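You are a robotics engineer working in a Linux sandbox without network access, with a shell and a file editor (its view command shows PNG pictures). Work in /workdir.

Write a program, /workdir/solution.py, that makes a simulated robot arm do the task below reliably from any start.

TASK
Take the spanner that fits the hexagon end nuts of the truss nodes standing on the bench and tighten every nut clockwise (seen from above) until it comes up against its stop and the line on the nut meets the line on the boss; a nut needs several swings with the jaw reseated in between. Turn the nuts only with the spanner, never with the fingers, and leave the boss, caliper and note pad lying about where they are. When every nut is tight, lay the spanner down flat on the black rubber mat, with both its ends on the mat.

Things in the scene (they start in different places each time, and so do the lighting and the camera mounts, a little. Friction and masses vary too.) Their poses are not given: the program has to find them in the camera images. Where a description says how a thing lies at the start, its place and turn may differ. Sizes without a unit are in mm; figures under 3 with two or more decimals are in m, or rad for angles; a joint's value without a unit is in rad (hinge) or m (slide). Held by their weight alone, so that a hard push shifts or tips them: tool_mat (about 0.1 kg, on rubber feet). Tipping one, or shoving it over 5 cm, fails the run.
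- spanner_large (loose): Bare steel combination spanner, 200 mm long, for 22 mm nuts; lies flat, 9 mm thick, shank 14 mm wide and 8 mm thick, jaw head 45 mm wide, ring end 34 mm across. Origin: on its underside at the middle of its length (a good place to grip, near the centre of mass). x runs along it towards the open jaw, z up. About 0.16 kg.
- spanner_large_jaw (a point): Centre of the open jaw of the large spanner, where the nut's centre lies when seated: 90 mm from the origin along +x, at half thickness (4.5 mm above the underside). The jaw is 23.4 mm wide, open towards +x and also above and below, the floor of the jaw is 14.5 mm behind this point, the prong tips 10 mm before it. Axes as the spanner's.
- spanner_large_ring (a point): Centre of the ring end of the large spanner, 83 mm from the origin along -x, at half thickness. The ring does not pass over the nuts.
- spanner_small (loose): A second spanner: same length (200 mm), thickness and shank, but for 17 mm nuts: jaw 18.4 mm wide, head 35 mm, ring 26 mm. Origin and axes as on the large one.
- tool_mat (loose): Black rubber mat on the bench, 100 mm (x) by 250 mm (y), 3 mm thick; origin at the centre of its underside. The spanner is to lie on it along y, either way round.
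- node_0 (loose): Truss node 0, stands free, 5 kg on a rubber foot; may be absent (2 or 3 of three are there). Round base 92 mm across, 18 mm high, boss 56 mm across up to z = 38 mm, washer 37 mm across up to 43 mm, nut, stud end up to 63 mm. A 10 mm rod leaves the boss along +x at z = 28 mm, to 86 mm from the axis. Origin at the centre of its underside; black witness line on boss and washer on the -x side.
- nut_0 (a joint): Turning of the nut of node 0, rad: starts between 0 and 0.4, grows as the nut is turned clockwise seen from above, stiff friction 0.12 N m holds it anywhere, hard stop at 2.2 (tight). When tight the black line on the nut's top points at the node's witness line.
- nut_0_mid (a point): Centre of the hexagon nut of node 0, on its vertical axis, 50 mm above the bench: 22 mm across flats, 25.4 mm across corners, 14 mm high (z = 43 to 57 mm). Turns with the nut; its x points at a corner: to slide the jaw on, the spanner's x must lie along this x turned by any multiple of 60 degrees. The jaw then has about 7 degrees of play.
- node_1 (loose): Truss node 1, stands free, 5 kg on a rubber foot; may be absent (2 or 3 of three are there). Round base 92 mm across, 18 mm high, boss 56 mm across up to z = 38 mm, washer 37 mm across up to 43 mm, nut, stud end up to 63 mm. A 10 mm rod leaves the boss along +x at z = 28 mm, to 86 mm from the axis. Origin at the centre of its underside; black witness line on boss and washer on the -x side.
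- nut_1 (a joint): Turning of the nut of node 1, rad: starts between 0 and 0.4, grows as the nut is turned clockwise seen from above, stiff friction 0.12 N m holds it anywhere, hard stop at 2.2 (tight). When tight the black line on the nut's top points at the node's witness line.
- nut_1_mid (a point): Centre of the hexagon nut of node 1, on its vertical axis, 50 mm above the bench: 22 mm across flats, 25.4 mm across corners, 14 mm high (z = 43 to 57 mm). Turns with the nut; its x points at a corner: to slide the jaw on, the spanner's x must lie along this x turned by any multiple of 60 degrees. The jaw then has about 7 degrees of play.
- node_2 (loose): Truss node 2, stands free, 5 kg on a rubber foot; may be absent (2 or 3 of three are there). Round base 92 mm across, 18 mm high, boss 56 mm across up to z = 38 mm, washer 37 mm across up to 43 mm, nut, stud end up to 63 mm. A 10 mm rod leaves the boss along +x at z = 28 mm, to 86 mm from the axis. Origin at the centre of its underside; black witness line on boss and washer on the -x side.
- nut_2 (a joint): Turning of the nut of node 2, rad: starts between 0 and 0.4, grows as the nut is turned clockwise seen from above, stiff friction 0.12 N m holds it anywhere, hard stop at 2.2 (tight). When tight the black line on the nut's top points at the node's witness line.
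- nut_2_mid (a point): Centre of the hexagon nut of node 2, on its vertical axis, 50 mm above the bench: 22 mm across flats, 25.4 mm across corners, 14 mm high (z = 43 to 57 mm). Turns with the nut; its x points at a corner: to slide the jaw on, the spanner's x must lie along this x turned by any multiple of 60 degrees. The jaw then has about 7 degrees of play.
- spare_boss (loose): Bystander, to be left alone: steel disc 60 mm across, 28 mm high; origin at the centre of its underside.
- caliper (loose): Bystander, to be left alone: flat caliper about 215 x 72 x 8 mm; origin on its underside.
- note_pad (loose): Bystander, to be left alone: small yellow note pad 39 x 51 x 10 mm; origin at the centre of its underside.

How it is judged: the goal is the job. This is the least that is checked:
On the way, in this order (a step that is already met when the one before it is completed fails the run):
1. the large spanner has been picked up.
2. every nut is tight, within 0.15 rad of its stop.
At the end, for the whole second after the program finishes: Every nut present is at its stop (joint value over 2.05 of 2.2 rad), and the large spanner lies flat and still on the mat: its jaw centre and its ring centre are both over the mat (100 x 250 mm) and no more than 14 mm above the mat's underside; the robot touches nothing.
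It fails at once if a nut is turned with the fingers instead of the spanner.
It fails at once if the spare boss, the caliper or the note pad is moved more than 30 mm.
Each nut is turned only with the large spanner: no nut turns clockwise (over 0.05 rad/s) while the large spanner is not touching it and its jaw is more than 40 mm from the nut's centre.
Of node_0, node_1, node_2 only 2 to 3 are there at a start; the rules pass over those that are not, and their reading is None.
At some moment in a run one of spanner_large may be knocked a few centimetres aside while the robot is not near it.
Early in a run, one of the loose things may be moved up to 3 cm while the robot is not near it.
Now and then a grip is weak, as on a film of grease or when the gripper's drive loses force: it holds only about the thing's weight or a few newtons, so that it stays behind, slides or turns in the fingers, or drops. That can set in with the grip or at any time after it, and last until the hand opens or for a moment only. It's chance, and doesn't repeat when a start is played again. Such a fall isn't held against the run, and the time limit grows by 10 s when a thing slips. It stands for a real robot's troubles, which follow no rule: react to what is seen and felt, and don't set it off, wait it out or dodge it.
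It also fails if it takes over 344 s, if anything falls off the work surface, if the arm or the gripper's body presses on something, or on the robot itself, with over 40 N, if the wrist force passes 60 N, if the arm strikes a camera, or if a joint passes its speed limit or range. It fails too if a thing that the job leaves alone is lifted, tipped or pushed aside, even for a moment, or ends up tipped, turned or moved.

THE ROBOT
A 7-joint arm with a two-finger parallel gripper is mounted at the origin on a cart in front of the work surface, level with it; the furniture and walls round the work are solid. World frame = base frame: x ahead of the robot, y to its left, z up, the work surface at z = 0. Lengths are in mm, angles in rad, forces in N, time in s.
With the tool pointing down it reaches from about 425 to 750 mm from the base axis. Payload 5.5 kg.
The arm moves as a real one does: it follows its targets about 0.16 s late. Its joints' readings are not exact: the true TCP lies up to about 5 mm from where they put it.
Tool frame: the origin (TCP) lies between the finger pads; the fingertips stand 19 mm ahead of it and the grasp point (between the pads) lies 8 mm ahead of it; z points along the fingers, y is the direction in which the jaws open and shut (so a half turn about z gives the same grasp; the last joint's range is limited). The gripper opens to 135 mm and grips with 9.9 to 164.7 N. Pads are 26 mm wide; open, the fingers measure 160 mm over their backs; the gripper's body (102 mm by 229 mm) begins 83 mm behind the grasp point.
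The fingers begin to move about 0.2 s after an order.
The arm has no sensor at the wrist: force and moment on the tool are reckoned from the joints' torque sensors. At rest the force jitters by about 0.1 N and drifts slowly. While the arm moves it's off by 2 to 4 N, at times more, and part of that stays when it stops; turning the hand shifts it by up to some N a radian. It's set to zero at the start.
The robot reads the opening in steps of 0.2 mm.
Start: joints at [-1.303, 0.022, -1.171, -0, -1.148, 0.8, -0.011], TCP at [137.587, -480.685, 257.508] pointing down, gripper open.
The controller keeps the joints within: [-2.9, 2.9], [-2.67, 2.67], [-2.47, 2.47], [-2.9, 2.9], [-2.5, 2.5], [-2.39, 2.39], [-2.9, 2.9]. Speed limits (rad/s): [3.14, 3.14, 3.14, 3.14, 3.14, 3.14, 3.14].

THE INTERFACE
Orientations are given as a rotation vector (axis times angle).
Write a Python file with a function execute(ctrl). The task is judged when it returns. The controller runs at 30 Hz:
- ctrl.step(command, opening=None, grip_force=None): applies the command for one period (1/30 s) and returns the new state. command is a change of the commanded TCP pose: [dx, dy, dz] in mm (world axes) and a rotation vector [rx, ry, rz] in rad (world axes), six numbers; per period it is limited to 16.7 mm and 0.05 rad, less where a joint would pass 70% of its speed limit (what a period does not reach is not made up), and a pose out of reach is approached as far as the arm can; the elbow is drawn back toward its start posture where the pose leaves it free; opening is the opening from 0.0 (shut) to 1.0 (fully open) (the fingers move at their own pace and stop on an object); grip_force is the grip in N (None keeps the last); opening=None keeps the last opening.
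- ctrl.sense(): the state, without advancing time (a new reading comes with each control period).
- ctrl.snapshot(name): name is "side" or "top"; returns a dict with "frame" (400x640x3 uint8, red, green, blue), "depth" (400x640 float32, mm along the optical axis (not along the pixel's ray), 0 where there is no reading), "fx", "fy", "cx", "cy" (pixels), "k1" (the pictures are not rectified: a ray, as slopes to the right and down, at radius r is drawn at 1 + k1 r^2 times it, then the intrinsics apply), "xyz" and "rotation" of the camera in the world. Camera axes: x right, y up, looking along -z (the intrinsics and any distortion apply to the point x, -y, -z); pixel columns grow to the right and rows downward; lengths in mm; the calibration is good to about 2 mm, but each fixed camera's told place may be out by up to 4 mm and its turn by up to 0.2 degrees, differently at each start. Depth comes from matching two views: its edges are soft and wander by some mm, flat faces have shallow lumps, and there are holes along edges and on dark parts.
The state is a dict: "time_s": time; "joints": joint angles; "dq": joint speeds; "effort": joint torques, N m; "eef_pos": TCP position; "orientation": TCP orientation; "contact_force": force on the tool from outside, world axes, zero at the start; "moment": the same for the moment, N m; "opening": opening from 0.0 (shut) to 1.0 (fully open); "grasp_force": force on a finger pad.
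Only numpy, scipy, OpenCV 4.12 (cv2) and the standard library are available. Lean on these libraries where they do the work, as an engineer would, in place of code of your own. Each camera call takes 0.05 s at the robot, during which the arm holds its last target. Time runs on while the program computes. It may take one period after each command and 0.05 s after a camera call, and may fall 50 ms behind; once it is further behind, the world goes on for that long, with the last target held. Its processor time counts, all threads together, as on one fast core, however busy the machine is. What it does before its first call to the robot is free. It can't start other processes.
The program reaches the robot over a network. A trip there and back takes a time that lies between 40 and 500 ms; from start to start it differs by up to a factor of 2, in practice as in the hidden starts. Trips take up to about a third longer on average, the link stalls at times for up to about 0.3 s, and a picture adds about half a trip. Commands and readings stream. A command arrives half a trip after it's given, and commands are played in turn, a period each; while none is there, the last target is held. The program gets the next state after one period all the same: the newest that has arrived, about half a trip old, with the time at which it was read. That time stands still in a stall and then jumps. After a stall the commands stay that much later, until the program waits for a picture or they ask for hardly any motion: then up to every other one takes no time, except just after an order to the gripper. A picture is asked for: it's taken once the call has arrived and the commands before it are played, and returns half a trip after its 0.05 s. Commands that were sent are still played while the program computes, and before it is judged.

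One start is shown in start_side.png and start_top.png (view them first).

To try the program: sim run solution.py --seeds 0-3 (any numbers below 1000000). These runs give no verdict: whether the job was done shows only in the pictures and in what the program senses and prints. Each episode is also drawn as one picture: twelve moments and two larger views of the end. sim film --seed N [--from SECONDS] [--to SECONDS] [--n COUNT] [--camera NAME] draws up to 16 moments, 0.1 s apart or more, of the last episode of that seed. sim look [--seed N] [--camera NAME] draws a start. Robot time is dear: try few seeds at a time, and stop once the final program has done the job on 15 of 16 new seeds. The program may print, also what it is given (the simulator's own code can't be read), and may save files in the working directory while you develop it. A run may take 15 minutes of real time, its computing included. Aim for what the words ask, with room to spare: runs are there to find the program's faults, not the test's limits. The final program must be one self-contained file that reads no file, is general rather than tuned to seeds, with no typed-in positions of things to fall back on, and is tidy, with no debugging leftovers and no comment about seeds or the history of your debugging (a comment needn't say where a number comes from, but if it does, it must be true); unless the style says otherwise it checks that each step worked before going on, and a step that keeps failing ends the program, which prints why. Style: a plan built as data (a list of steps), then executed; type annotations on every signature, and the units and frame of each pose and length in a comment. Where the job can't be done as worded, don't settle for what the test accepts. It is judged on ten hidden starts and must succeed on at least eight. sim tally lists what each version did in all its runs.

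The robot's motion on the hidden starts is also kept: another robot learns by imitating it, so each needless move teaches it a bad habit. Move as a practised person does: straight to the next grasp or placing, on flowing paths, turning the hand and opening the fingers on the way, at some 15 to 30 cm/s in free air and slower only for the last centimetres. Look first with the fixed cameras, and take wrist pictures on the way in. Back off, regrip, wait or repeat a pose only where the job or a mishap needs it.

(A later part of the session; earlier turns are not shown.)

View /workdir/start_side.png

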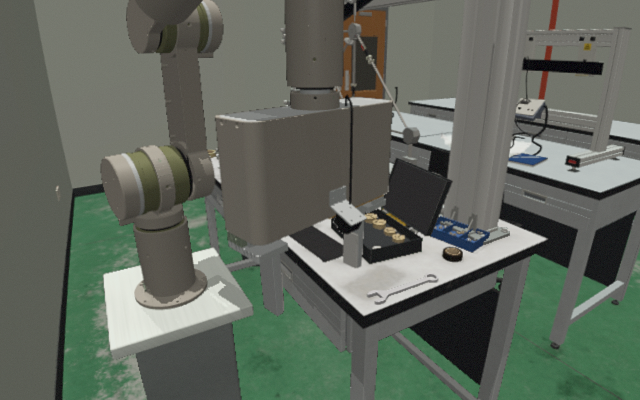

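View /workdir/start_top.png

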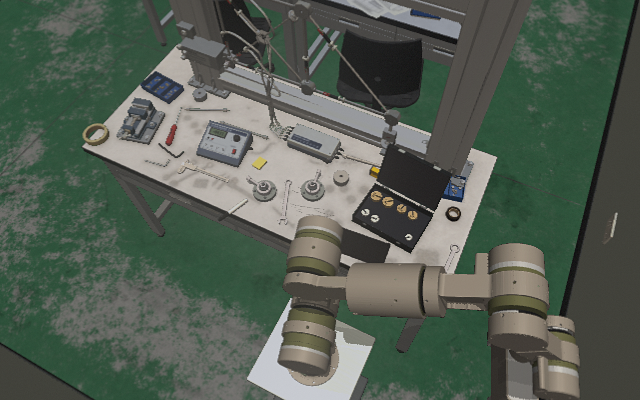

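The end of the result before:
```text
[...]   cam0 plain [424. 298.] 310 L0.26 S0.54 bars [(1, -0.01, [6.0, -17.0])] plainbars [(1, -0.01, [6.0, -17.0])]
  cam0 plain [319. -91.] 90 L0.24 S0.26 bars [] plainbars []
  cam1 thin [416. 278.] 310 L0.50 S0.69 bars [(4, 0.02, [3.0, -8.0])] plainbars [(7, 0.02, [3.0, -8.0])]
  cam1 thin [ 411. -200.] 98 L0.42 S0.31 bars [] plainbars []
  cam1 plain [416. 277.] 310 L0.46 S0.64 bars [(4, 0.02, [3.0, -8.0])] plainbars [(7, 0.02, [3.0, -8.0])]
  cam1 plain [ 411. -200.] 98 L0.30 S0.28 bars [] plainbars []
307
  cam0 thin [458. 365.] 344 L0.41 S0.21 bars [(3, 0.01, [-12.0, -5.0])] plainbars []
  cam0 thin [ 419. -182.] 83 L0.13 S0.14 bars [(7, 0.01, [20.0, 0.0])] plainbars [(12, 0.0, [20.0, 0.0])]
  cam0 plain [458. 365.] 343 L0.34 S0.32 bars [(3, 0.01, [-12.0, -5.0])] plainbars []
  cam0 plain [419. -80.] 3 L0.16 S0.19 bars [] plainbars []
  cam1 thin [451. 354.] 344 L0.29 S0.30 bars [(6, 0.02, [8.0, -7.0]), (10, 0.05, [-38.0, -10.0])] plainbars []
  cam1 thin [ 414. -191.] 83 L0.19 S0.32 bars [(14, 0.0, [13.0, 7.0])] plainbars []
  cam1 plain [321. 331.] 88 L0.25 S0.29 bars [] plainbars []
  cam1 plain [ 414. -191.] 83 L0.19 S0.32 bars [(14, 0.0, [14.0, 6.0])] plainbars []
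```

```bash
cd /workdir && cat > t21.py <<'P'
from t18 import *
G={'203':(428,317),'310':(418,291),'316':(448,-187),'321':(413,-195),'307':(455,360),'320':(415,287)}
out=[]
for s,c in G.items():
    P=load('looks/s%s.pkl'%s); row=[]
    for v in P:
        f=v.shot['frame'].astype(np.float32); L=np.log(f+15); ch=L-L.mean(-1,keepdims=True); ch=cv2.GaussianBlur(ch,(0,0),.8)
        p=Pose(np.array(c,float),np.pi/2); R=lambda a:v.rectify(a,p,6,(90,60))
        a=R(f)[...,::-1]; a=np.clip((a-np.median(a))*2.5+150,0,255); b=R(ch)[...,::-1]; b=np.clip(128+(b-np.median(b,(0,1)))*3000,0,255)
        d=np.clip(128+R(v.detail(30,thin=True))*1500,0,255); h=R(v.height); h=np.clip(100+(h-np.median(h))*12,0,255)
        row+=[a,b,np.dstack([d]*3),np.dstack([h]*3)]
    out.append(np.hstack(row))
cv2.imwrite('pics/a.png',cv2.resize(np.vstack(out).astype('u1'),None,fx=1.35,fy=1.35))
P
OMP_NUM_THREADS=1 python3 t21.py
```

View /workdir/pics/a.png

View /workdir/start_top.png

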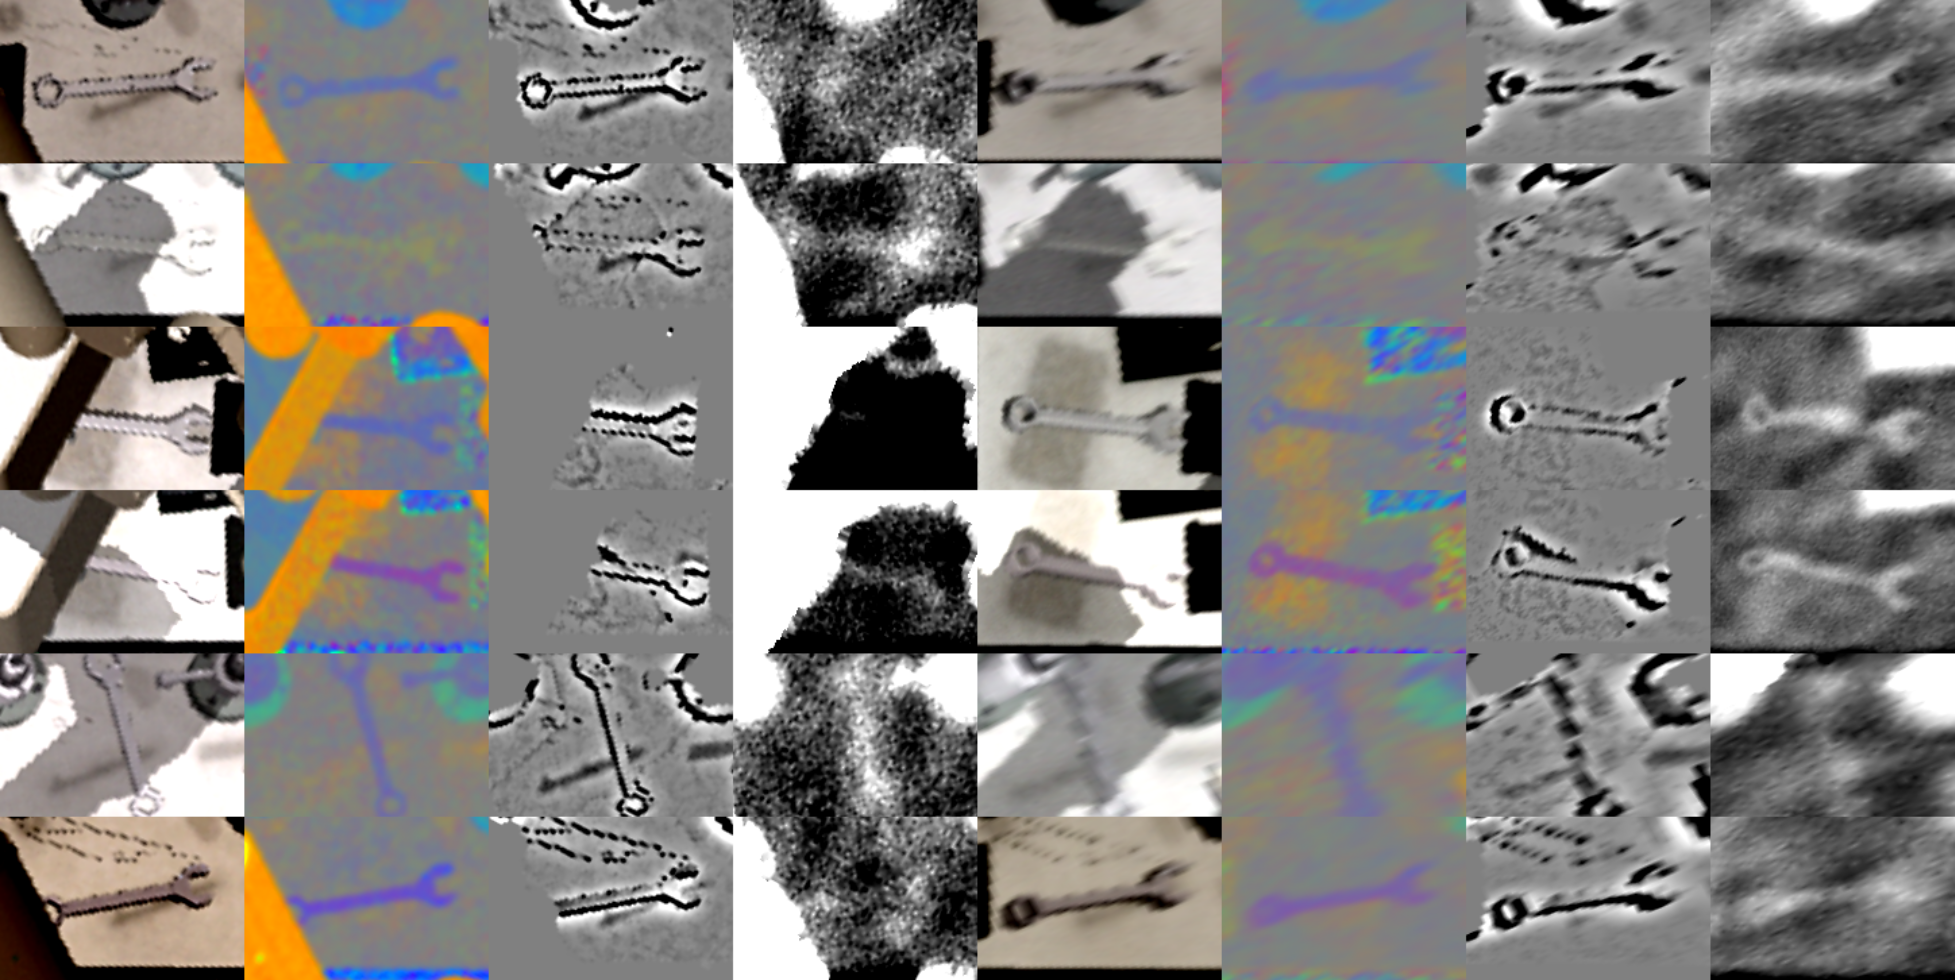

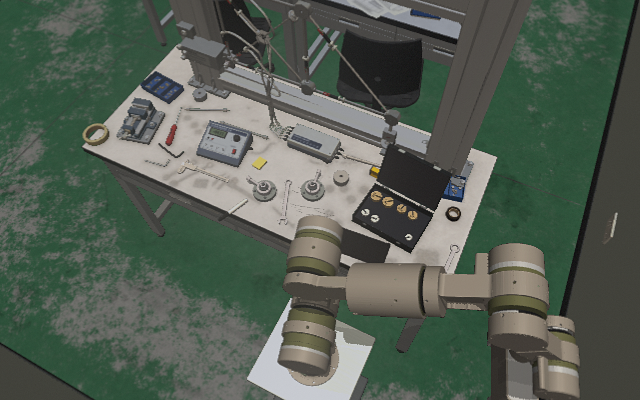

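```bash
cd /workdir && cp -r parts parts_bak && cat > /tmp/e7.py <<'P'
from ed import sub
sub('b_vision.py',
'''    def covered(self''','''    def steel(self) -> Array:
        """Two pictures of flat steel things on the bench: their thin edges, and their tint, which shadows leave alone."""
        log = np.log(self.shot["frame"].astype(np.float32) + 15)
        tint = cv2.GaussianBlur(log - log.mean(-1, keepdims=True), (0, 0), 0.7)
        tint = np.clip(128 + 1000 * (tint - np.median(tint[self.bench], 0)), 0, 255).astype(np.uint8)
        odd = np.linalg.norm(tint - cv2.medianBlur(tint, 21).astype(np.float32), axis=-1)
        usable = (np.abs(self.height) < 30) & (self.grey > 0.4 * self.white)
        return np.array([self.detail(30, thin=True), high_pass(-0.3 * np.tanh(odd / 16), usable)])

    def covered(self''',
'''        bench = (depth > 0) & on_bench(raw[..., :2]) & (np.abs(raw[..., 2]) < 30) & (self.grey > 90)
''','''        bench = self.bench = (depth > 0) & on_bench(raw[..., :2]) & (np.abs(raw[..., 2]) < 30) & (self.grey > 90)
''',
'''    """The best match of a shape within reach (mm, along and across) of a pose, at that pose's heading."""''',
'''    """The best match of a shape within reach (mm, along and across) of a pose, at that pose's heading.

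    `detail` is a picture from the view, or a stack of them.
    """''',
('    picture = view.rectify(detail, pose, z, (half[0] + margin','def fit('),
'''    shares = []
    for layer in detail.reshape(-1, *view.grey.shape):
        picture = view.rectify(layer, pose, z, (half[0] + margin[0], half[1] + margin[1]))
        explained = sum(cv2.matchTemplate(picture, b, cv2.TM_CCORR) ** 2 for b in basis)
        shares.append(explained / (cv2.matchTemplate(picture ** 2, near, cv2.TM_CCORR) + 0.02 ** 2 * near.sum()))
        shares[-1] *= cv2.matchTemplate(picture, faces[0] * near, cv2.TM_CCORR) < 0  # its sides must be dark
    score = np.linalg.norm(shares, axis=0)
    row, col = np.unravel_index(np.argmax(score), score.shape)
    shift = (col + summit(score[row, col - 1:col + 2]) - margin[0],
             row + summit(score[row - 1:row + 2, col]) - margin[1])
    return replace(pose, xy=pose.xy + turned(CELL * np.array(shift), pose.heading), score=float(score[row, col]))


''',
'''    details = [view.detail(30, thin=True) for view in views]
''','''    details = [view.steel() for view in views]
''',
'''        for bar in find_bars(view, detail, (view.grey > 0.4 * view.white) & (np.abs(view.height) < 22), 8):
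''','''        open_bench = (view.grey > 0.4 * view.white) & (np.abs(view.height) < 22)
        for bar in [bar for layer in detail for bar in find_bars(view, layer, open_bench, 7)]:
''')
sub('e_job.py','fit(v, v.detail(30, thin=True), LARGE','fit(v, v.steel(), LARGE')
P
PYTHONPATH=. python3 /tmp/e7.py; OMP_NUM_THREADS=1 python3 t18.py all | cut -d' ' -f1-4,10- | sed 's/.*\(^[0-9]* [okBAD]* *[0-9.]*s\).*mat/\1/'
```

```text
100 ok  2.7s -6 [([452, 287], 1.18, 0.67), ([529, -246], 0.85, -0.43), ([448, 545], 0.71, -0.3)]
101 ok  2.8s -8 [([523, 320], 1.27, 0.91), ([392, -173], 0.93, -0.65), ([446, 618], 0.86, -0.26)]
103 ok  2.8s -1 [([417, 292], 1.04, -0.64), ([447, 646], 0.91, -0.32), ([410, -180], 0.91, 0.58)]
200 ok  2.9s -4 [([420, 297], 1.25, 0.69), ([419, -184], 0.85, -0.5), ([461, 583], 0.78, -0.35)]
201 ok  2.8s -5 [([417, -180], 0.9, 0.54), ([450, 614], 0.86, -0.36), ([741, 393], 0.43, -0.1)]
202 ok  2.9s -1 [([432, 294], 0.88, 0.51), ([439, 624], 0.87, -0.37), ([442, -197], 0.72, -0.34)]
203 ok  2.9s -4 [([425, 320], 1.15, 0.76), ([477, 559], 0.81, -0.32), ([421, -150], 0.78, -0.44)]
300 ok  3.1s -6 [([505, 346], 1.05, -0.7), ([426, -199], 0.92, 0.54), ([479, 568], 0.89, -0.42)]
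301 ok  2.7s -13 [([395, 359], 1.4, -1.06), ([418, -188], 1.08, 0.58), ([438, 606], 0.71, -0.24)]
302 ok  2.8s -10 [([536, 247], 1.09, 0.62), ([476, -213], 0.8, -0.47), ([436, 624], 0.79, -0.14)]
303 ok  2.9s -1 [([439, -191], 0.93, -0.59), ([426, 284], 0.91, 0.41), ([452, 617], 0.77, -0.22)]
304 ok  2.9s -13 [([429, -188], 0.97, 0.52), ([418, 274], 0.89, -0.43), ([431, 550], 0.81, -0.36)]
305 ok  2.7s -11 [([550, 377], 1.0, -0.6), ([424, -90], 0.89, 0.52), ([441, 567], 0.77, -0.3)]
306 ok  3.0s -5 [([386, 308], 0.93, -0.6), ([424, -203], 0.91, 0.61), ([450, 602], 0.88, -0.35)]
307 ok  2.9s -6 [([457, 364], 0.98, 0.31), ([730, 393], 0.71, -0.25), ([415, -190], 0.67, -0.31)]
308 ok  3.0s -7 [([510, 332], 1.12, -0.79), ([500, -236], 0.88, 0.4), ([450, 547], 0.65, -0.25)]
309 ok  2.8s -7 [([411, 322], 1.12, -0.84), ([434, -199], 0.9, 0.44), ([454, 558], 0.82, -0.32)]
310 BAD 3.0s -5 [([454, 553], 0.7, -0.27), ([732, 413], 0.56, -0.09), ([427, -200], 0.45, -0.14)]
311 ok  3.1s -14 [([406, -128], 0.83, -0.41), ([407, 336], 0.8, 0.36), ([405, 649], 0.74, -0.27)]
312 ok  3.0s -8 [([429, 269], 0.99, 0.49), ([447, 655], 0.9, -0.42), ([533, -230], 0.76, -0.4)]
313 ok  2.8s -3 [([449, 378], 1.04, -0.62), ([521, -263], 0.82, 0.33), ([451, 549], 0.81, -0.35)]
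314 ok  3.0s -4 [([484, 372], 1.2, 0.42), ([415, -181], 1.03, -0.68), ([487, 623], 0.81, -0.32)]
315 BAD 3.0s -1 [([546, 231], 1.03, -0.56), ([475, 595], 0.86, -0.27), ([479, 582], 0.83, -0.38)]
316 BAD 3.0s -6 [([415, 594], 0.7, -0.2), ([424, 324], 0.44, -0.06), ([778, 151], 0.42, -0.09)]
317 ok  2.8s -6 [([503, 271], 1.23, -0.76), ([422, -190], 0.87, 0.49), ([457, 578], 0.63, -0.13)]
318 ok  3.0s -6 [([430, 187], 1.22, -0.66), ([531, -271], 1.01, 0.64), ([463, 587], 0.83, -0.39)]
319 ok  3.0s -2 [([494, 401], 1.16, 0.08), ([433, -191], 0.84, -0.43), ([338, 554], 0.39, -0.04)]
320 ok  3.1s -5 [([416, 286], 1.16, 0.68), ([423, -185], 1.04, -0.72), ([407, 591], 0.57, -0.2)]
321 ok  2.9s -12 [([417, 278], 1.18, -0.82), ([411, -198], 0.73, 0.22), ([702, 652], 0.57, -0.12)]
322 BAD 3.0s -4 [([471, 286], 1.13, -0.73), ([540, 255], 0.57, -0.09), ([785, 148], 0.45, -0.11)]
323 ok  3.0s -8 [([521, 276], 1.29, 0.89), ([427, -196], 1.03, -0.7), ([419, 624], 0.78, -0.26)]
324 ok  3.0s -9 [([411, 351], 1.09, -0.79), ([412, -146], 1.03, 0.62), ([348, 525], 0.51, -0.04)]
325 ok  3.0s -2 [([464, 209], 1.2, 0.26), ([500, -215], 0.91, -0.58), ([443, 618], 0.85, -0.32)]
326 ok  3.0s -4 [([436, 327], 1.14, 0.54), ([423, -191], 0.9, -0.47), ([430, 606], 0.79, -0.34)]
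327 ok  2.9s -12 [([414, -195], 1.0, -0.65), ([530, 369], 0.78, 0.31), ([432, 649], 0.74, -0.3)]
328 ok  3.1s -1 [([449, 347], 0.92, 0.45), ([427, -188], 0.84, -0.41), ([426, 673], 0.68, -0.28)]
329 ok  3.0s -4 [([453, 318], 0.99, 0.28), ([425, -162], 0.81, -0.39), ([457, 546], 0.77, -0.29)]
330 ok  3.0s -3 [([462, 318], 1.09, 0.63), ([423, -166], 0.96, -0.57), ([362, 531], 0.44, -0.02)]
331 ok  3.0s -5 [([407, 338], 1.03, 0.69), ([411, -190], 0.85, -0.44), ([730, 404], 0.57, -0.17)]
332 ok  2.9s -9 [([401, 345], 1.13, 0.73), ([409, -203], 0.93, -0.52), ([457, 561], 0.89, -0.41)]
333 ok  3.1s -6 [([474, 312], 1.22, 0.57), ([428, -199], 1.0, -0.64), ([778, 147], 0.57, -0.17)]
334 ok  3.0s -10 [([400, 347], 1.12, -0.96), ([419, -147], 0.94, 0.33), ([471, 571], 0.86, -0.4)]
335 ok  2.9s -3 [([497, 324], 0.93, -0.45), ([468, -220], 0.7, 0.19), ([713, 668], 0.61, -0.17)]
336 ok  3.0s -6 [([466, 341], 1.1, -0.71), ([439, 572], 0.83, -0.33), ([475, -243], 0.78, 0.43)]
337 ok  3.0s -11 [([419, 265], 1.21, -0.81), ([424, -195], 0.93, 0.5), ([446, 573], 0.76, -0.22)]
338 ok  3.1s -7 [([458, 317], 1.05, -0.66), ([432, -195], 0.84, 0.53), ([444, 615], 0.79, -0.24)]
339 ok  2.9s -4 [([435, 371], 1.23, -1.08), ([489, 590], 0.87, -0.3), ([455, -242], 0.82, 0.4)]
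00 ok  3.1s -9 [([486, 293], 0.97, 0.56), ([414, -192], 0.87, -0.48), ([783, 178], 0.57, -0.11)]
01 ok  2.9s -13 [([515, 401], 1.06, -0.66), ([421, -196], 0.96, 0.48), ([776, 188], 0.54, -0.08)]
02 ok  3.0s -2 [([407, 363], 0.92, 0.46), ([465, 625], 0.85, -0.36), ([501, -236], 0.78, -0.35)]
03 ok  2.9s -7 [([372, 343], 1.24, -0.95), ([462, 555], 0.74, -0.27), ([456, -233], 0.66, 0.22)]
04 ok  2.9s -5 [([428, 292], 1.38, 0.59), ([419, -191], 1.1, -0.84), ([441, 603], 0.84, -0.4)]
05 ok  3.0s -8 [([445, 355], 1.35, 0.45), ([415, -191], 0.91, -0.54), ([470, 637], 0.85, -0.26)]
06 ok  2.9s -6 [([430, 331], 1.42, 0.96), ([445, -190], 1.0, -0.65), ([476, 578], 0.91, -0.42)]
07 ok  2.9s -6 [([380, 367], 1.02, 0.43), ([416, -188], 0.89, -0.53), ([442, 571], 0.69, -0.29)]
08 ok  2.9s -5 [([451, 272], 1.26, 0.59), ([418, -198], 0.95, -0.6), ([475, 559], 0.83, -0.35)]
09 ok  2.9s -7 [([406, 354], 1.16, -0.91), ([412, -119], 0.97, 0.61), ([429, 502], 0.51, -0.08)]
10 ok  2.9s -6 [([454, 272], 1.28, 0.49), ([430, -149], 0.94, -0.51), ([699, 353], 0.47, -0.05)]
11 ok  2.9s -1 [([434, 595], 0.89, -0.35), ([427, 285], 0.89, -0.33), ([419, -191], 0.83, 0.44)]
12 ok  2.8s -7 [([468, 277], 1.33, -1.2), ([423, -192], 0.97, 0.55), ([441, 550], 0.67, -0.24)]
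13 ok  2.8s -6 [([469, 244], 1.44, -1.16), ([433, -191], 1.02, 0.68), ([451, 565], 0.8, -0.4)]
14 ok  2.8s -4 [([394, 345], 1.02, 0.58), ([468, 588], 0.76, -0.28), ([491, -229], 0.47, -0.16)]
15 ok  2.9s -6 [([499, 272], 0.99, -0.53), ([425, 590], 0.92, -0.48), ([421, -172], 0.91, 0.53)]
```

```bash
cd /workdir && cat > /tmp/e8.py <<'P'
from ed import sub
sub('b_vision.py',
'''FINE, COARSE = 0.6, 2.5  # px, blur of the camera and blur that is taken off as background
''','''EDGES, TINTS = (0.6, 2.5), (1.3, 4.0)  # px: a detail picture's own blur, and the blur taken off as background
''',
'def high_pass(image: Array, usable: Array) -> Array:\n    """An image less its local mean, and zero outside the usable pixels."""',
'def high_pass(image: Array, usable: Array, blur: float = EDGES[1]) -> Array:\n    """An image less its local mean over `blur` px, and zero outside the usable pixels."""',
'(0, 0), COARSE) / (cv2.GaussianBlur(weight, (0, 0), COARSE)','(0, 0), blur) / (cv2.GaussianBlur(weight, (0, 0), blur)',
'(0, 0), 0.7)','(0, 0), 1.15)','odd / 16), usable)','odd / TS), usable, TINTS[1])','medianBlur(tint, 21)','medianBlur(tint, MB)',
'TOP, SIDE = 0, 1','TS=16;MB=21\nTOP, SIDE = 0, 1',
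'''half: tuple[int, int]) -> Array:
    """The detail that each kind of face of a shape would add to `View.rectify`: (faces, rows, columns)."""''',
'''half: tuple[int, int]) -> Iterator[Array]:
    """What each kind of face of a shape would add to `View.rectify`, (faces, rows, columns): for edges, then tints."""''',
('    fine, coarse = (np.exp','def summit'),
'''    for blurs in (EDGES, TINTS):
        fine, coarse = (np.exp(-0.5 * (offsets ** 2).sum(-1) / s ** 2) for s in blurs)
        kernel = (fine / fine.sum() - coarse / coarse.sum()).astype(np.float32)
        yield np.array([cv2.filter2D(c, -1, kernel, borderType=cv2.BORDER_CONSTANT) for c in cover])


''',
"`detail` is a picture from the view, or a stack of them.","`detail` is a picture of the view's edges, with or without one of its tints stacked on it.",
('    faces = templates(view','        picture = view.rectify(layer'),
'''    shares = []
    for layer, faces in zip(detail.reshape(-1, *view.grey.shape), templates(view, shape, pose, z, half)):
        near = cv2.dilate((np.abs(faces).max(0) > 0.12).astype(np.float32), np.ones((5, 5), np.uint8))
        flat = (faces * near).reshape(len(faces), -1)
        power, mix = np.linalg.eigh(flat @ flat.T)
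        basis = ((mix / np.sqrt(power + 0.5)).T @ flat).reshape(faces.shape).astype(np.float32)
''')
sub('a_head.py','Callable, Iterable','Callable, Iterable, Iterator')
P
PYTHONPATH=. python3 /tmp/e8.py; cat > t22.py <<'P'
import t18
from t18 import *
G={'203':(428,317,85),'310':(418,291,95),'316':(448,-187,97),'321':(413,-195,98),'307':(455,360,344),'320':(415,287,80),'335':(468,-220,None),'319':(494,401,None),'03':(456,-233,None),'325':(464,209,None),'311':(407,336,None)}
def f(s):
    P=load('looks/s%s.pkl'%s if len(s)>2 else 'd3/s%s.pkl'%s); x,y,h=G[s]; o=[]
    if h is None: h=np.degrees(max((slide(P[0],P[0].steel(),LARGE,Pose(np.array([x,y],float),a),(20,20)) for a in np.radians(np.arange(0,360,4))),key=lambda p:p.score).heading) if 0 else None
    if h is None:
        D=[v.steel() for v in P]; h=max(range(0,360,4),key=lambda a:sum(slide(v,d,LARGE,Pose(np.array([x,y],float),np.radians(a)),(20,20)).score for v,d in zip(P,D)))
    for ts,mb in ((16,21),(8,21),(16,35),(8,35),(30,35)):
        t18.TS=ts; t18.MB=mb; r=[]
        for v in P:
            d=v.steel(); d[0]=1e-9*np.random.randn(*d[0].shape)
            r.append('/'.join('%2d'%(100*fit(v,d,sh,Pose(np.array([x,y],float),np.radians(h)),(15,15),.025,2).score) for sh in (LARGE,SMALL)))
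        o.append(' '.join(r))
    return '%3s '%s+' | '.join(o)
print('\n'.join(Pool(4).map(f,G)))
P
OMP_NUM_THREADS=1 python3 t22.py
```

```text
203 76/61 66/60 | 72/57 70/62 | 75/61 70/63 | 71/57 74/64 | 69/56 57/53
310 22/21 38/36 | 27/26 48/45 | 29/29 40/39 | 34/34 49/47 | 18/17 23/23
316 28/28 32/32 | 26/25 30/29 | 36/35 35/34 | 33/31 35/32 | 31/30 28/29
321 56/49 57/48 | 53/46 56/47 | 56/49 54/48 | 50/44 51/45 | 50/45 46/42
307 65/53 66/69 | 62/50 70/72 | 69/57 72/73 | 64/53 73/73 | 60/51 60/62
320 67/59 68/64 | 54/47 71/64 | 67/58 72/67 | 54/45 73/65 | 67/59 60/58
335  1/ 1  5/ 4 |  2/ 2  7/ 6 |  1/ 1  5/ 5 |  2/ 1  6/ 6 |  0/ 0  3/ 3
319 63/58 71/77 | 58/53 76/81 | 65/60 70/76 | 59/54 75/79 | 58/55 58/64
 03  0/ 0 28/30 |  1/ 0 25/25 |  1/ 1 23/22 |  2/ 1 18/18 |  0/ 0 19/18
325 63/52 78/79 | 58/48 81/81 | 63/54 80/80 | 58/49 82/80 | 57/49 68/70
311 19/16 20/20 | 25/20 30/30 | 26/24 19/21 | 32/28 27/28 | 16/15 10/10
```

```bash
cd /workdir && cat > /tmp/e9.py <<'P'
from ed import sub
sub('b_vision.py','TS=16;MB=21\n','','odd / TS','odd / 11','tint, MB','tint, 35',
('@dataclass(frozen=True)\nclass Sighting','def find_fallen_spanner'),
'''@dataclass(frozen=True)
class Sighting:
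    """Something on the bench that looks like a spanner."""
    per_view: tuple[Pose, ...]  # where each camera puts it, if it is the large one
    score: float  # of both cameras together
    largeness: float  # how many times better its edges match the large spanner's than the small one's


def find_spanners(views: tuple[View, ...]) -> Iterator[Sighting]:
    """The things on the bench that look most like the large spanner, the likeliest first."""
    details = [view.steel() for view in views]
    rough = []
    for view, detail in zip(views, details):
        open_bench = (view.grey > 0.4 * view.white) & (np.abs(view.height) < 22)
        for bar in distinct((bar for layer in detail for bar in find_bars(view, layer, open_bench, 8)), (25, 8)):
            worse, better = sorted((slide(view, detail, LARGE, end, (55, 18)) for end in both_ways(bar)),
                                   key=lambda p: p.score)
            rough.append(replace(better, score=2 * better.score - worse.score))  # a mere line fits both ways round

    def joint(poses: Iterable[Pose]) -> float:
        return float(np.linalg.norm([p.score for p in poses]))

    for place in distinct(sorted(rough, key=lambda p: -p.score), (45, 20))[:6]:
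        poses = max(([fit(v, d, LARGE, end, (22, 18), 0.025, 2) for v, d in zip(views, details)]
                     for end in both_ways(place)), key=joint)
        large = joint(slide(v, d[0], LARGE, p, (4, 3)) for v, d, p in zip(views, details, poses))
        small = max(joint(fit(v, d[0], SMALL, p, (12, 5), 0.02, 1) for v, d, p in zip(views, details, ends))
                    for ends in zip(*map(both_ways, poses)))
        yield Sighting(tuple(poses), joint(poses), large / (small + 0.01))


def find_large_spanner(views: tuple[View, ...]) -> Sighting | None:
    """The spanner lying on the bare bench that is clearly the large one."""
    large = []
    for sighting in find_spanners(views):
        if sighting.score > 0.8 and sighting.largeness > 1.25:
            return sighting
        if sighting.score > 0.45 and sighting.largeness > 1.08:
            large.append(sighting)
    return max(large, key=lambda s: s.score * (s.largeness - 1), default=None)


''',
'def find_bars(','''def both_ways(pose: Pose) -> tuple[Pose, Pose]:
    """A pose, and the same one turned end for end."""
    return pose, replace(pose, heading=pose.heading + np.pi)


def distinct(poses: Iterable[Pose], apart: tuple[float, float]) -> list[Pose]:
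    """The poses that are not parallel to an earlier one and within a distance (mm, along and across) of it."""
    kept: list[Pose] = []
    for pose in poses:
        if not any((np.abs(turned(pose.xy - p.xy, -p.heading)) < apart).all()
                   and abs(wrap(pose.heading - p.heading, np.pi)) < 0.06 for p in kept):
            kept.append(pose)
    return kept


def find_bars(''')
sub('e_job.py','sighting.pose.score > 0.8','sighting.score > 0.8')
s=open('t18.py').read()
s=s.replace("S=find_spanners(P); t1=time.process_time();","big=find_large_spanner(P); t1=time.process_time(); S=list(find_spanners(P));")
s=s.replace("    big=max([s for s in S if s.pose.score>.5 and s.largeness>.06],key=lambda s:s.largeness,default=None)\n","")
s=s.replace("[(s.pose.xy.round().astype(int).tolist(),float(round(s.pose.score,2)),round(s.largeness,2)) for s in S[:3]]","' '.join('%s(%d,%d %.2f %.2f)'%('*' if big and s.score==big.score else '',*s.per_view[1].xy,s.score,s.largeness) for s in S if s.largeness>.97 or s.score>.95)")
open('t18.py','w').write(s)
P
PYTHONPATH=. python3 /tmp/e9.py; OMP_NUM_THREADS=1 python3 t18.py all | sed 's/nodes.*mat//'
```

```text
100 ok  1.6s  -6 *(451,287 1.45 1.65)
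101 ok  1.6s  -8 *(519,316 1.36 1.91)
103 ok  1.6s  -1 *(409,-180 0.92 1.84)
200 ok  1.7s  -4 *(420,297 1.37 1.43)
201 ok  1.6s  -5 *(417,-180 0.93 1.77)
202 ok  1.6s  -1 *(431,293 0.90 1.70)
203 ok  1.6s  -4 *(430,313 1.23 1.75)
300 ok  1.7s  -6 *(426,-199 1.00 1.73)
301 ok  1.6s  -13 *(417,-188 1.17 1.53) (395,359 1.05 0.67) (417,-188 1.12 1.46)
302 ok  1.6s  -10 *(536,247 1.24 1.57) (690,479 0.43 1.31)
303 ok  1.5s  -1 *(425,284 1.04 1.50)
304 ok  1.6s  -13 *(428,-188 1.17 1.66)
305 ok  1.6s  -11 *(423,-90 0.90 1.72)
306 ok  1.6s  -5 *(424,-202 0.91 1.89)
307 ok  1.6s  -6 *(451,355 1.11 1.35)
308 ok  1.7s  -7 *(499,-235 0.94 1.50)
309 ok  1.6s  -7 *(433,-199 0.99 1.67)
310 BAD 3.1s  -5 
311 ok  1.5s  -14 *(406,335 0.88 1.48)
312 ok  1.5s  -8 *(428,267 1.15 1.62) (447,659 0.98 0.72)
313 ok  1.6s  -3 *(520,-263 0.90 1.41)
314 ok  3.0s  -4 *(483,371 1.34 1.22) (484,371 1.18 0.98)
315 ok  2.8s  -1 *(434,-162 0.79 1.78)
316 ok  2.8s  -6 *(414,633 0.86 1.20) (431,-188 0.58 1.26)
317 ok  1.7s  -6 *(421,-189 0.88 1.73) (501,270 1.06 0.68)
318 ok  1.5s  -6 *(530,-270 1.11 1.67) (430,187 1.11 0.74) (430,187 1.11 0.74)
319 ok  2.9s  -2 *(493,401 1.37 1.19) (493,401 1.09 0.85)
320 ok  1.5s  -5 *(416,286 1.25 1.57)
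321 ok  2.0s  -12 *(411,-200 0.91 1.41)
322 ok  1.6s  -4 *(497,-227 0.82 1.81)
323 ok  1.5s  -8 *(521,276 1.46 1.81)
324 ok  1.4s  -9 *(412,-146 1.15 1.65)
325 ok  2.8s  -2 *(463,209 1.34 1.10) (463,208 1.15 0.98)
326 ok  1.4s  -4 *(434,323 1.24 1.42) (434,324 0.98 0.94)
327 ok  1.3s  -12 *(525,362 0.94 1.45)
328 ok  1.4s  -1 *(456,350 0.91 1.42)
329 ok  2.6s  -4 *(452,317 1.08 1.23)
330 ok  1.4s  -3 *(462,316 1.20 1.82)
331 ok  1.4s  -5 *(406,337 1.16 1.77)
332 ok  1.4s  -9 *(394,332 1.19 1.54)
333 ok  1.4s  -6 *(474,311 1.38 1.33)
334 ok  1.4s  -10 *(419,-147 1.18 1.34)
335 ok  2.7s  -3 *(468,-219 0.70 1.25)
336 ok  2.8s  -6 *(475,-243 0.79 1.79)
337 ok  1.4s  -11 *(424,-195 1.07 1.64) (419,266 1.04 0.63)
338 ok  1.4s  -7 *(432,-194 0.84 1.92)
339 ok  1.4s  -4 *(454,-241 0.82 1.56) (488,596 0.96 0.71) (437,374 0.97 0.51)
00 ok  1.5s  -9 *(485,293 0.98 1.57)
01 ok  1.5s  -13 *(421,-196 1.06 1.60)
02 ok  1.6s  -2 *(406,362 1.05 1.54)
03 ok  2.7s  -7 (372,342 1.01 0.61) *(456,-233 0.68 1.42)
04 ok  1.5s  -5 *(427,292 1.43 1.28)
05 ok  2.9s  -8 (444,355 1.42 1.23) *(444,355 1.43 1.24)
06 ok  1.5s  -6 *(433,333 1.51 1.54)
07 ok  1.4s  -6 *(379,366 1.22 1.60)
08 ok  1.4s  -5 *(450,271 1.36 1.31)
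09 ok  1.4s  -7 *(412,-119 1.07 1.60)
10 ok  2.8s  -6 *(452,275 1.41 1.23) (452,275 1.42 1.22) (452,275 1.28 1.03)
11 ok  1.4s  -1 *(419,-191 0.83 1.66)
12 ok  1.3s  -7 *(422,-191 1.10 1.76) (469,279 1.08 0.57)
13 ok  1.5s  -6 *(432,-190 1.11 1.88) (469,244 1.18 0.66)
14 ok  1.5s  -4 *(393,331 1.07 1.75)
15 ok  1.4s  -6 *(421,-171 0.94 1.66)
```

```bash
cd /workdir && sed -i 's/SMALL, p, (12, 5), 0.02, 1)/SMALL, p, (30, 10), 0.025, 1)/' parts/b_vision.py && cat > t23.py <<'P'
from t18 import *
def f(s):
    P=load('looks/s%s.pkl'%s if len(s)>2 else 'd3/s%s.pkl'%s); D=[v.steel() for v in P]; o=[s]
    for S in find_spanners(P):
        r=[]
        for v,d,p in zip(P,D,S.per_view):
            t=d.copy(); t[0]=0
            r.append('e %2d/%2d t %2d/%2d'%tuple(100*x for im in (d[0],t) for x in (slide(v,im,LARGE,p,(4,3)).score,max(fit(v,im,SMALL,e,(30,10),.025,1).score for e in both_ways(p)))))
        o.append('   (%d,%d h%d) %.2f %.2f  '%(*S.per_view[1].xy,np.degrees(p.heading),S.score,S.largeness)+' | '.join(r))
    return '\n'.join(o)
print('\n'.join(Pool(4).map(f,sys.argv[1:])))
P
OMP_NUM_THREADS=1 python3 t23.py 310 316 325 319 302 335 05
```

```text
310
   (458,594 h86) 0.72 0.48  e 10/24 t 35/47 | e 14/27 t 60/76
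   (726,411 h92) 0.57 0.62  e  2/11 t 25/33 | e 29/44 t 43/46
   (428,505 h337) 0.55 0.30  e  1/ 6 t 26/35 | e  7/23 t 48/48
   (368,520 h154) 0.61 0.88  e  9/11 t 39/40 | e 21/23 t 41/47
   (365,517 h524) 0.53 0.81  e  6/ 9 t 34/37 | e 18/20 t 36/43
   (778,183 h275) 0.49 0.28  e  3/25 t 42/53 | e  8/18 t 24/27
316
   (414,633 h94) 0.86 0.59  e 15/25 t 46/64 | e  4/ 5 t 71/76
   (423,484 h330) 0.62 0.78  e  4/ 6 t 29/35 | e 25/31 t 48/47
   (431,-188 h96) 0.58 1.26  e  7/ 6 t 43/38 | e 14/ 9 t 36/36
   (589,493 h60) 0.49 0.43  e  3/ 6 t  7/13 | e  4/11 t 48/48
   (422,488 h336) 0.58 0.69  e  5/ 8 t 29/35 | e 24/34 t 43/43
   (470,467 h65) 0.29 0.34  e  2/ 6 t  9/15 | e  5/14 t 26/24
325
   (463,209 h356) 1.34 1.10  e 26/20 t 62/53 | e 81/74 t 82/82
   (440,625 h109) 0.86 0.73  e  7/24 t 35/51 | e 39/49 t 70/76
   (500,-214 h0) 0.58 0.57  e  8/28 t  6/ 9 | e 46/76 t 39/54
   (463,208 h358) 1.15 0.96  e 21/19 t 46/45 | e 68/71 t 78/82
   (472,511 h98) 0.59 0.66  e  1/ 9 t 23/26 | e 15/20 t 52/56
   (474,504 h280) 0.60 0.44  e  5/12 t 25/33 | e  9/21 t 53/56
319
   (493,401 h161) 1.37 1.19  e 66/32 t 63/58 | e 69/73 t 73/79
   (493,401 h524) 1.09 0.84  e 21/26 t 53/57 | e 62/72 t 67/77
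   (492,399 h155) 0.84 0.84  e  3/11 t 29/39 | e 46/53 t 65/73
   (433,-190 h78) 0.64 0.61  e 26/39 t 25/29 | e 40/67 t 37/58
   (492,401 h348) 0.80 0.81  e  1/ 8 t 32/43 | e 51/62 t 52/70
   (684,549 h284) 0.43 0.59  e  7/ 9 t  0/ 9 | e  0/ 4 t 42/41
302
   (536,247 h88) 1.24 1.57  e 63/31 t 27/28 | e 78/55 t 70/66
   (436,625 h109) 0.86 0.86  e 12/21 t 33/38 | e 46/49 t 66/65
   (475,-211 h354) 0.43 0.57  e  1/18 t  6/ 7 | e 42/72 t 10/20
   (409,553 h284) 0.38 0.11  e  0/ 3 t 10/11 | e  0/ 2 t 35/37
   (690,479 h452) 0.43 0.46  e  0/ 3 t 32/34 | e  4/ 8 t 28/26
   (727,173 h98) 0.30 0.20  e  1/ 1 t  9/ 7 | e  2/12 t 29/30
335
   (468,-219 h323) 0.70 1.26  e 24/17 t  0/ 1 | e 65/52 t  3/ 5
   (487,314 h136) 0.80 0.68  e 35/55 t 58/72 | e 30/41 t 29/39
   (402,523 h157) 0.51 0.62  e 10/16 t 28/36 | e  0/ 0 t 41/48
   (763,184 h93) 0.48 0.50  e 11/22 t 41/48 | e  5/11 t 19/20
   (676,400 h266) 0.43 0.16  e  1/ 3 t 14/18 | e  0/11 t 39/37
   (401,527 h339) 0.49 0.00  e  0/16 t 26/36 | e  0/ 0 t 41/48
05
   (444,355 h118) 1.42 1.24  e 55/27 t 60/55 | e 81/73 t 84/82
   (469,638 h105) 0.86 0.76  e  7/19 t 36/48 | e 44/55 t 63/65
   (415,-191 h96) 0.72 0.55  e 17/27 t 34/37 | e 40/74 t 46/64
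   (444,355 h119) 1.43 1.24  e 56/26 t 60/56 | e 81/73 t 84/82
   (581,519 h245) 0.43 0.07  e  1/ 2 t 11/15 | e  0/15 t 41/40
   (447,466 h267) 0.38 0.74  e 10/12 t 34/26 | e  5/10 t 14/20
```

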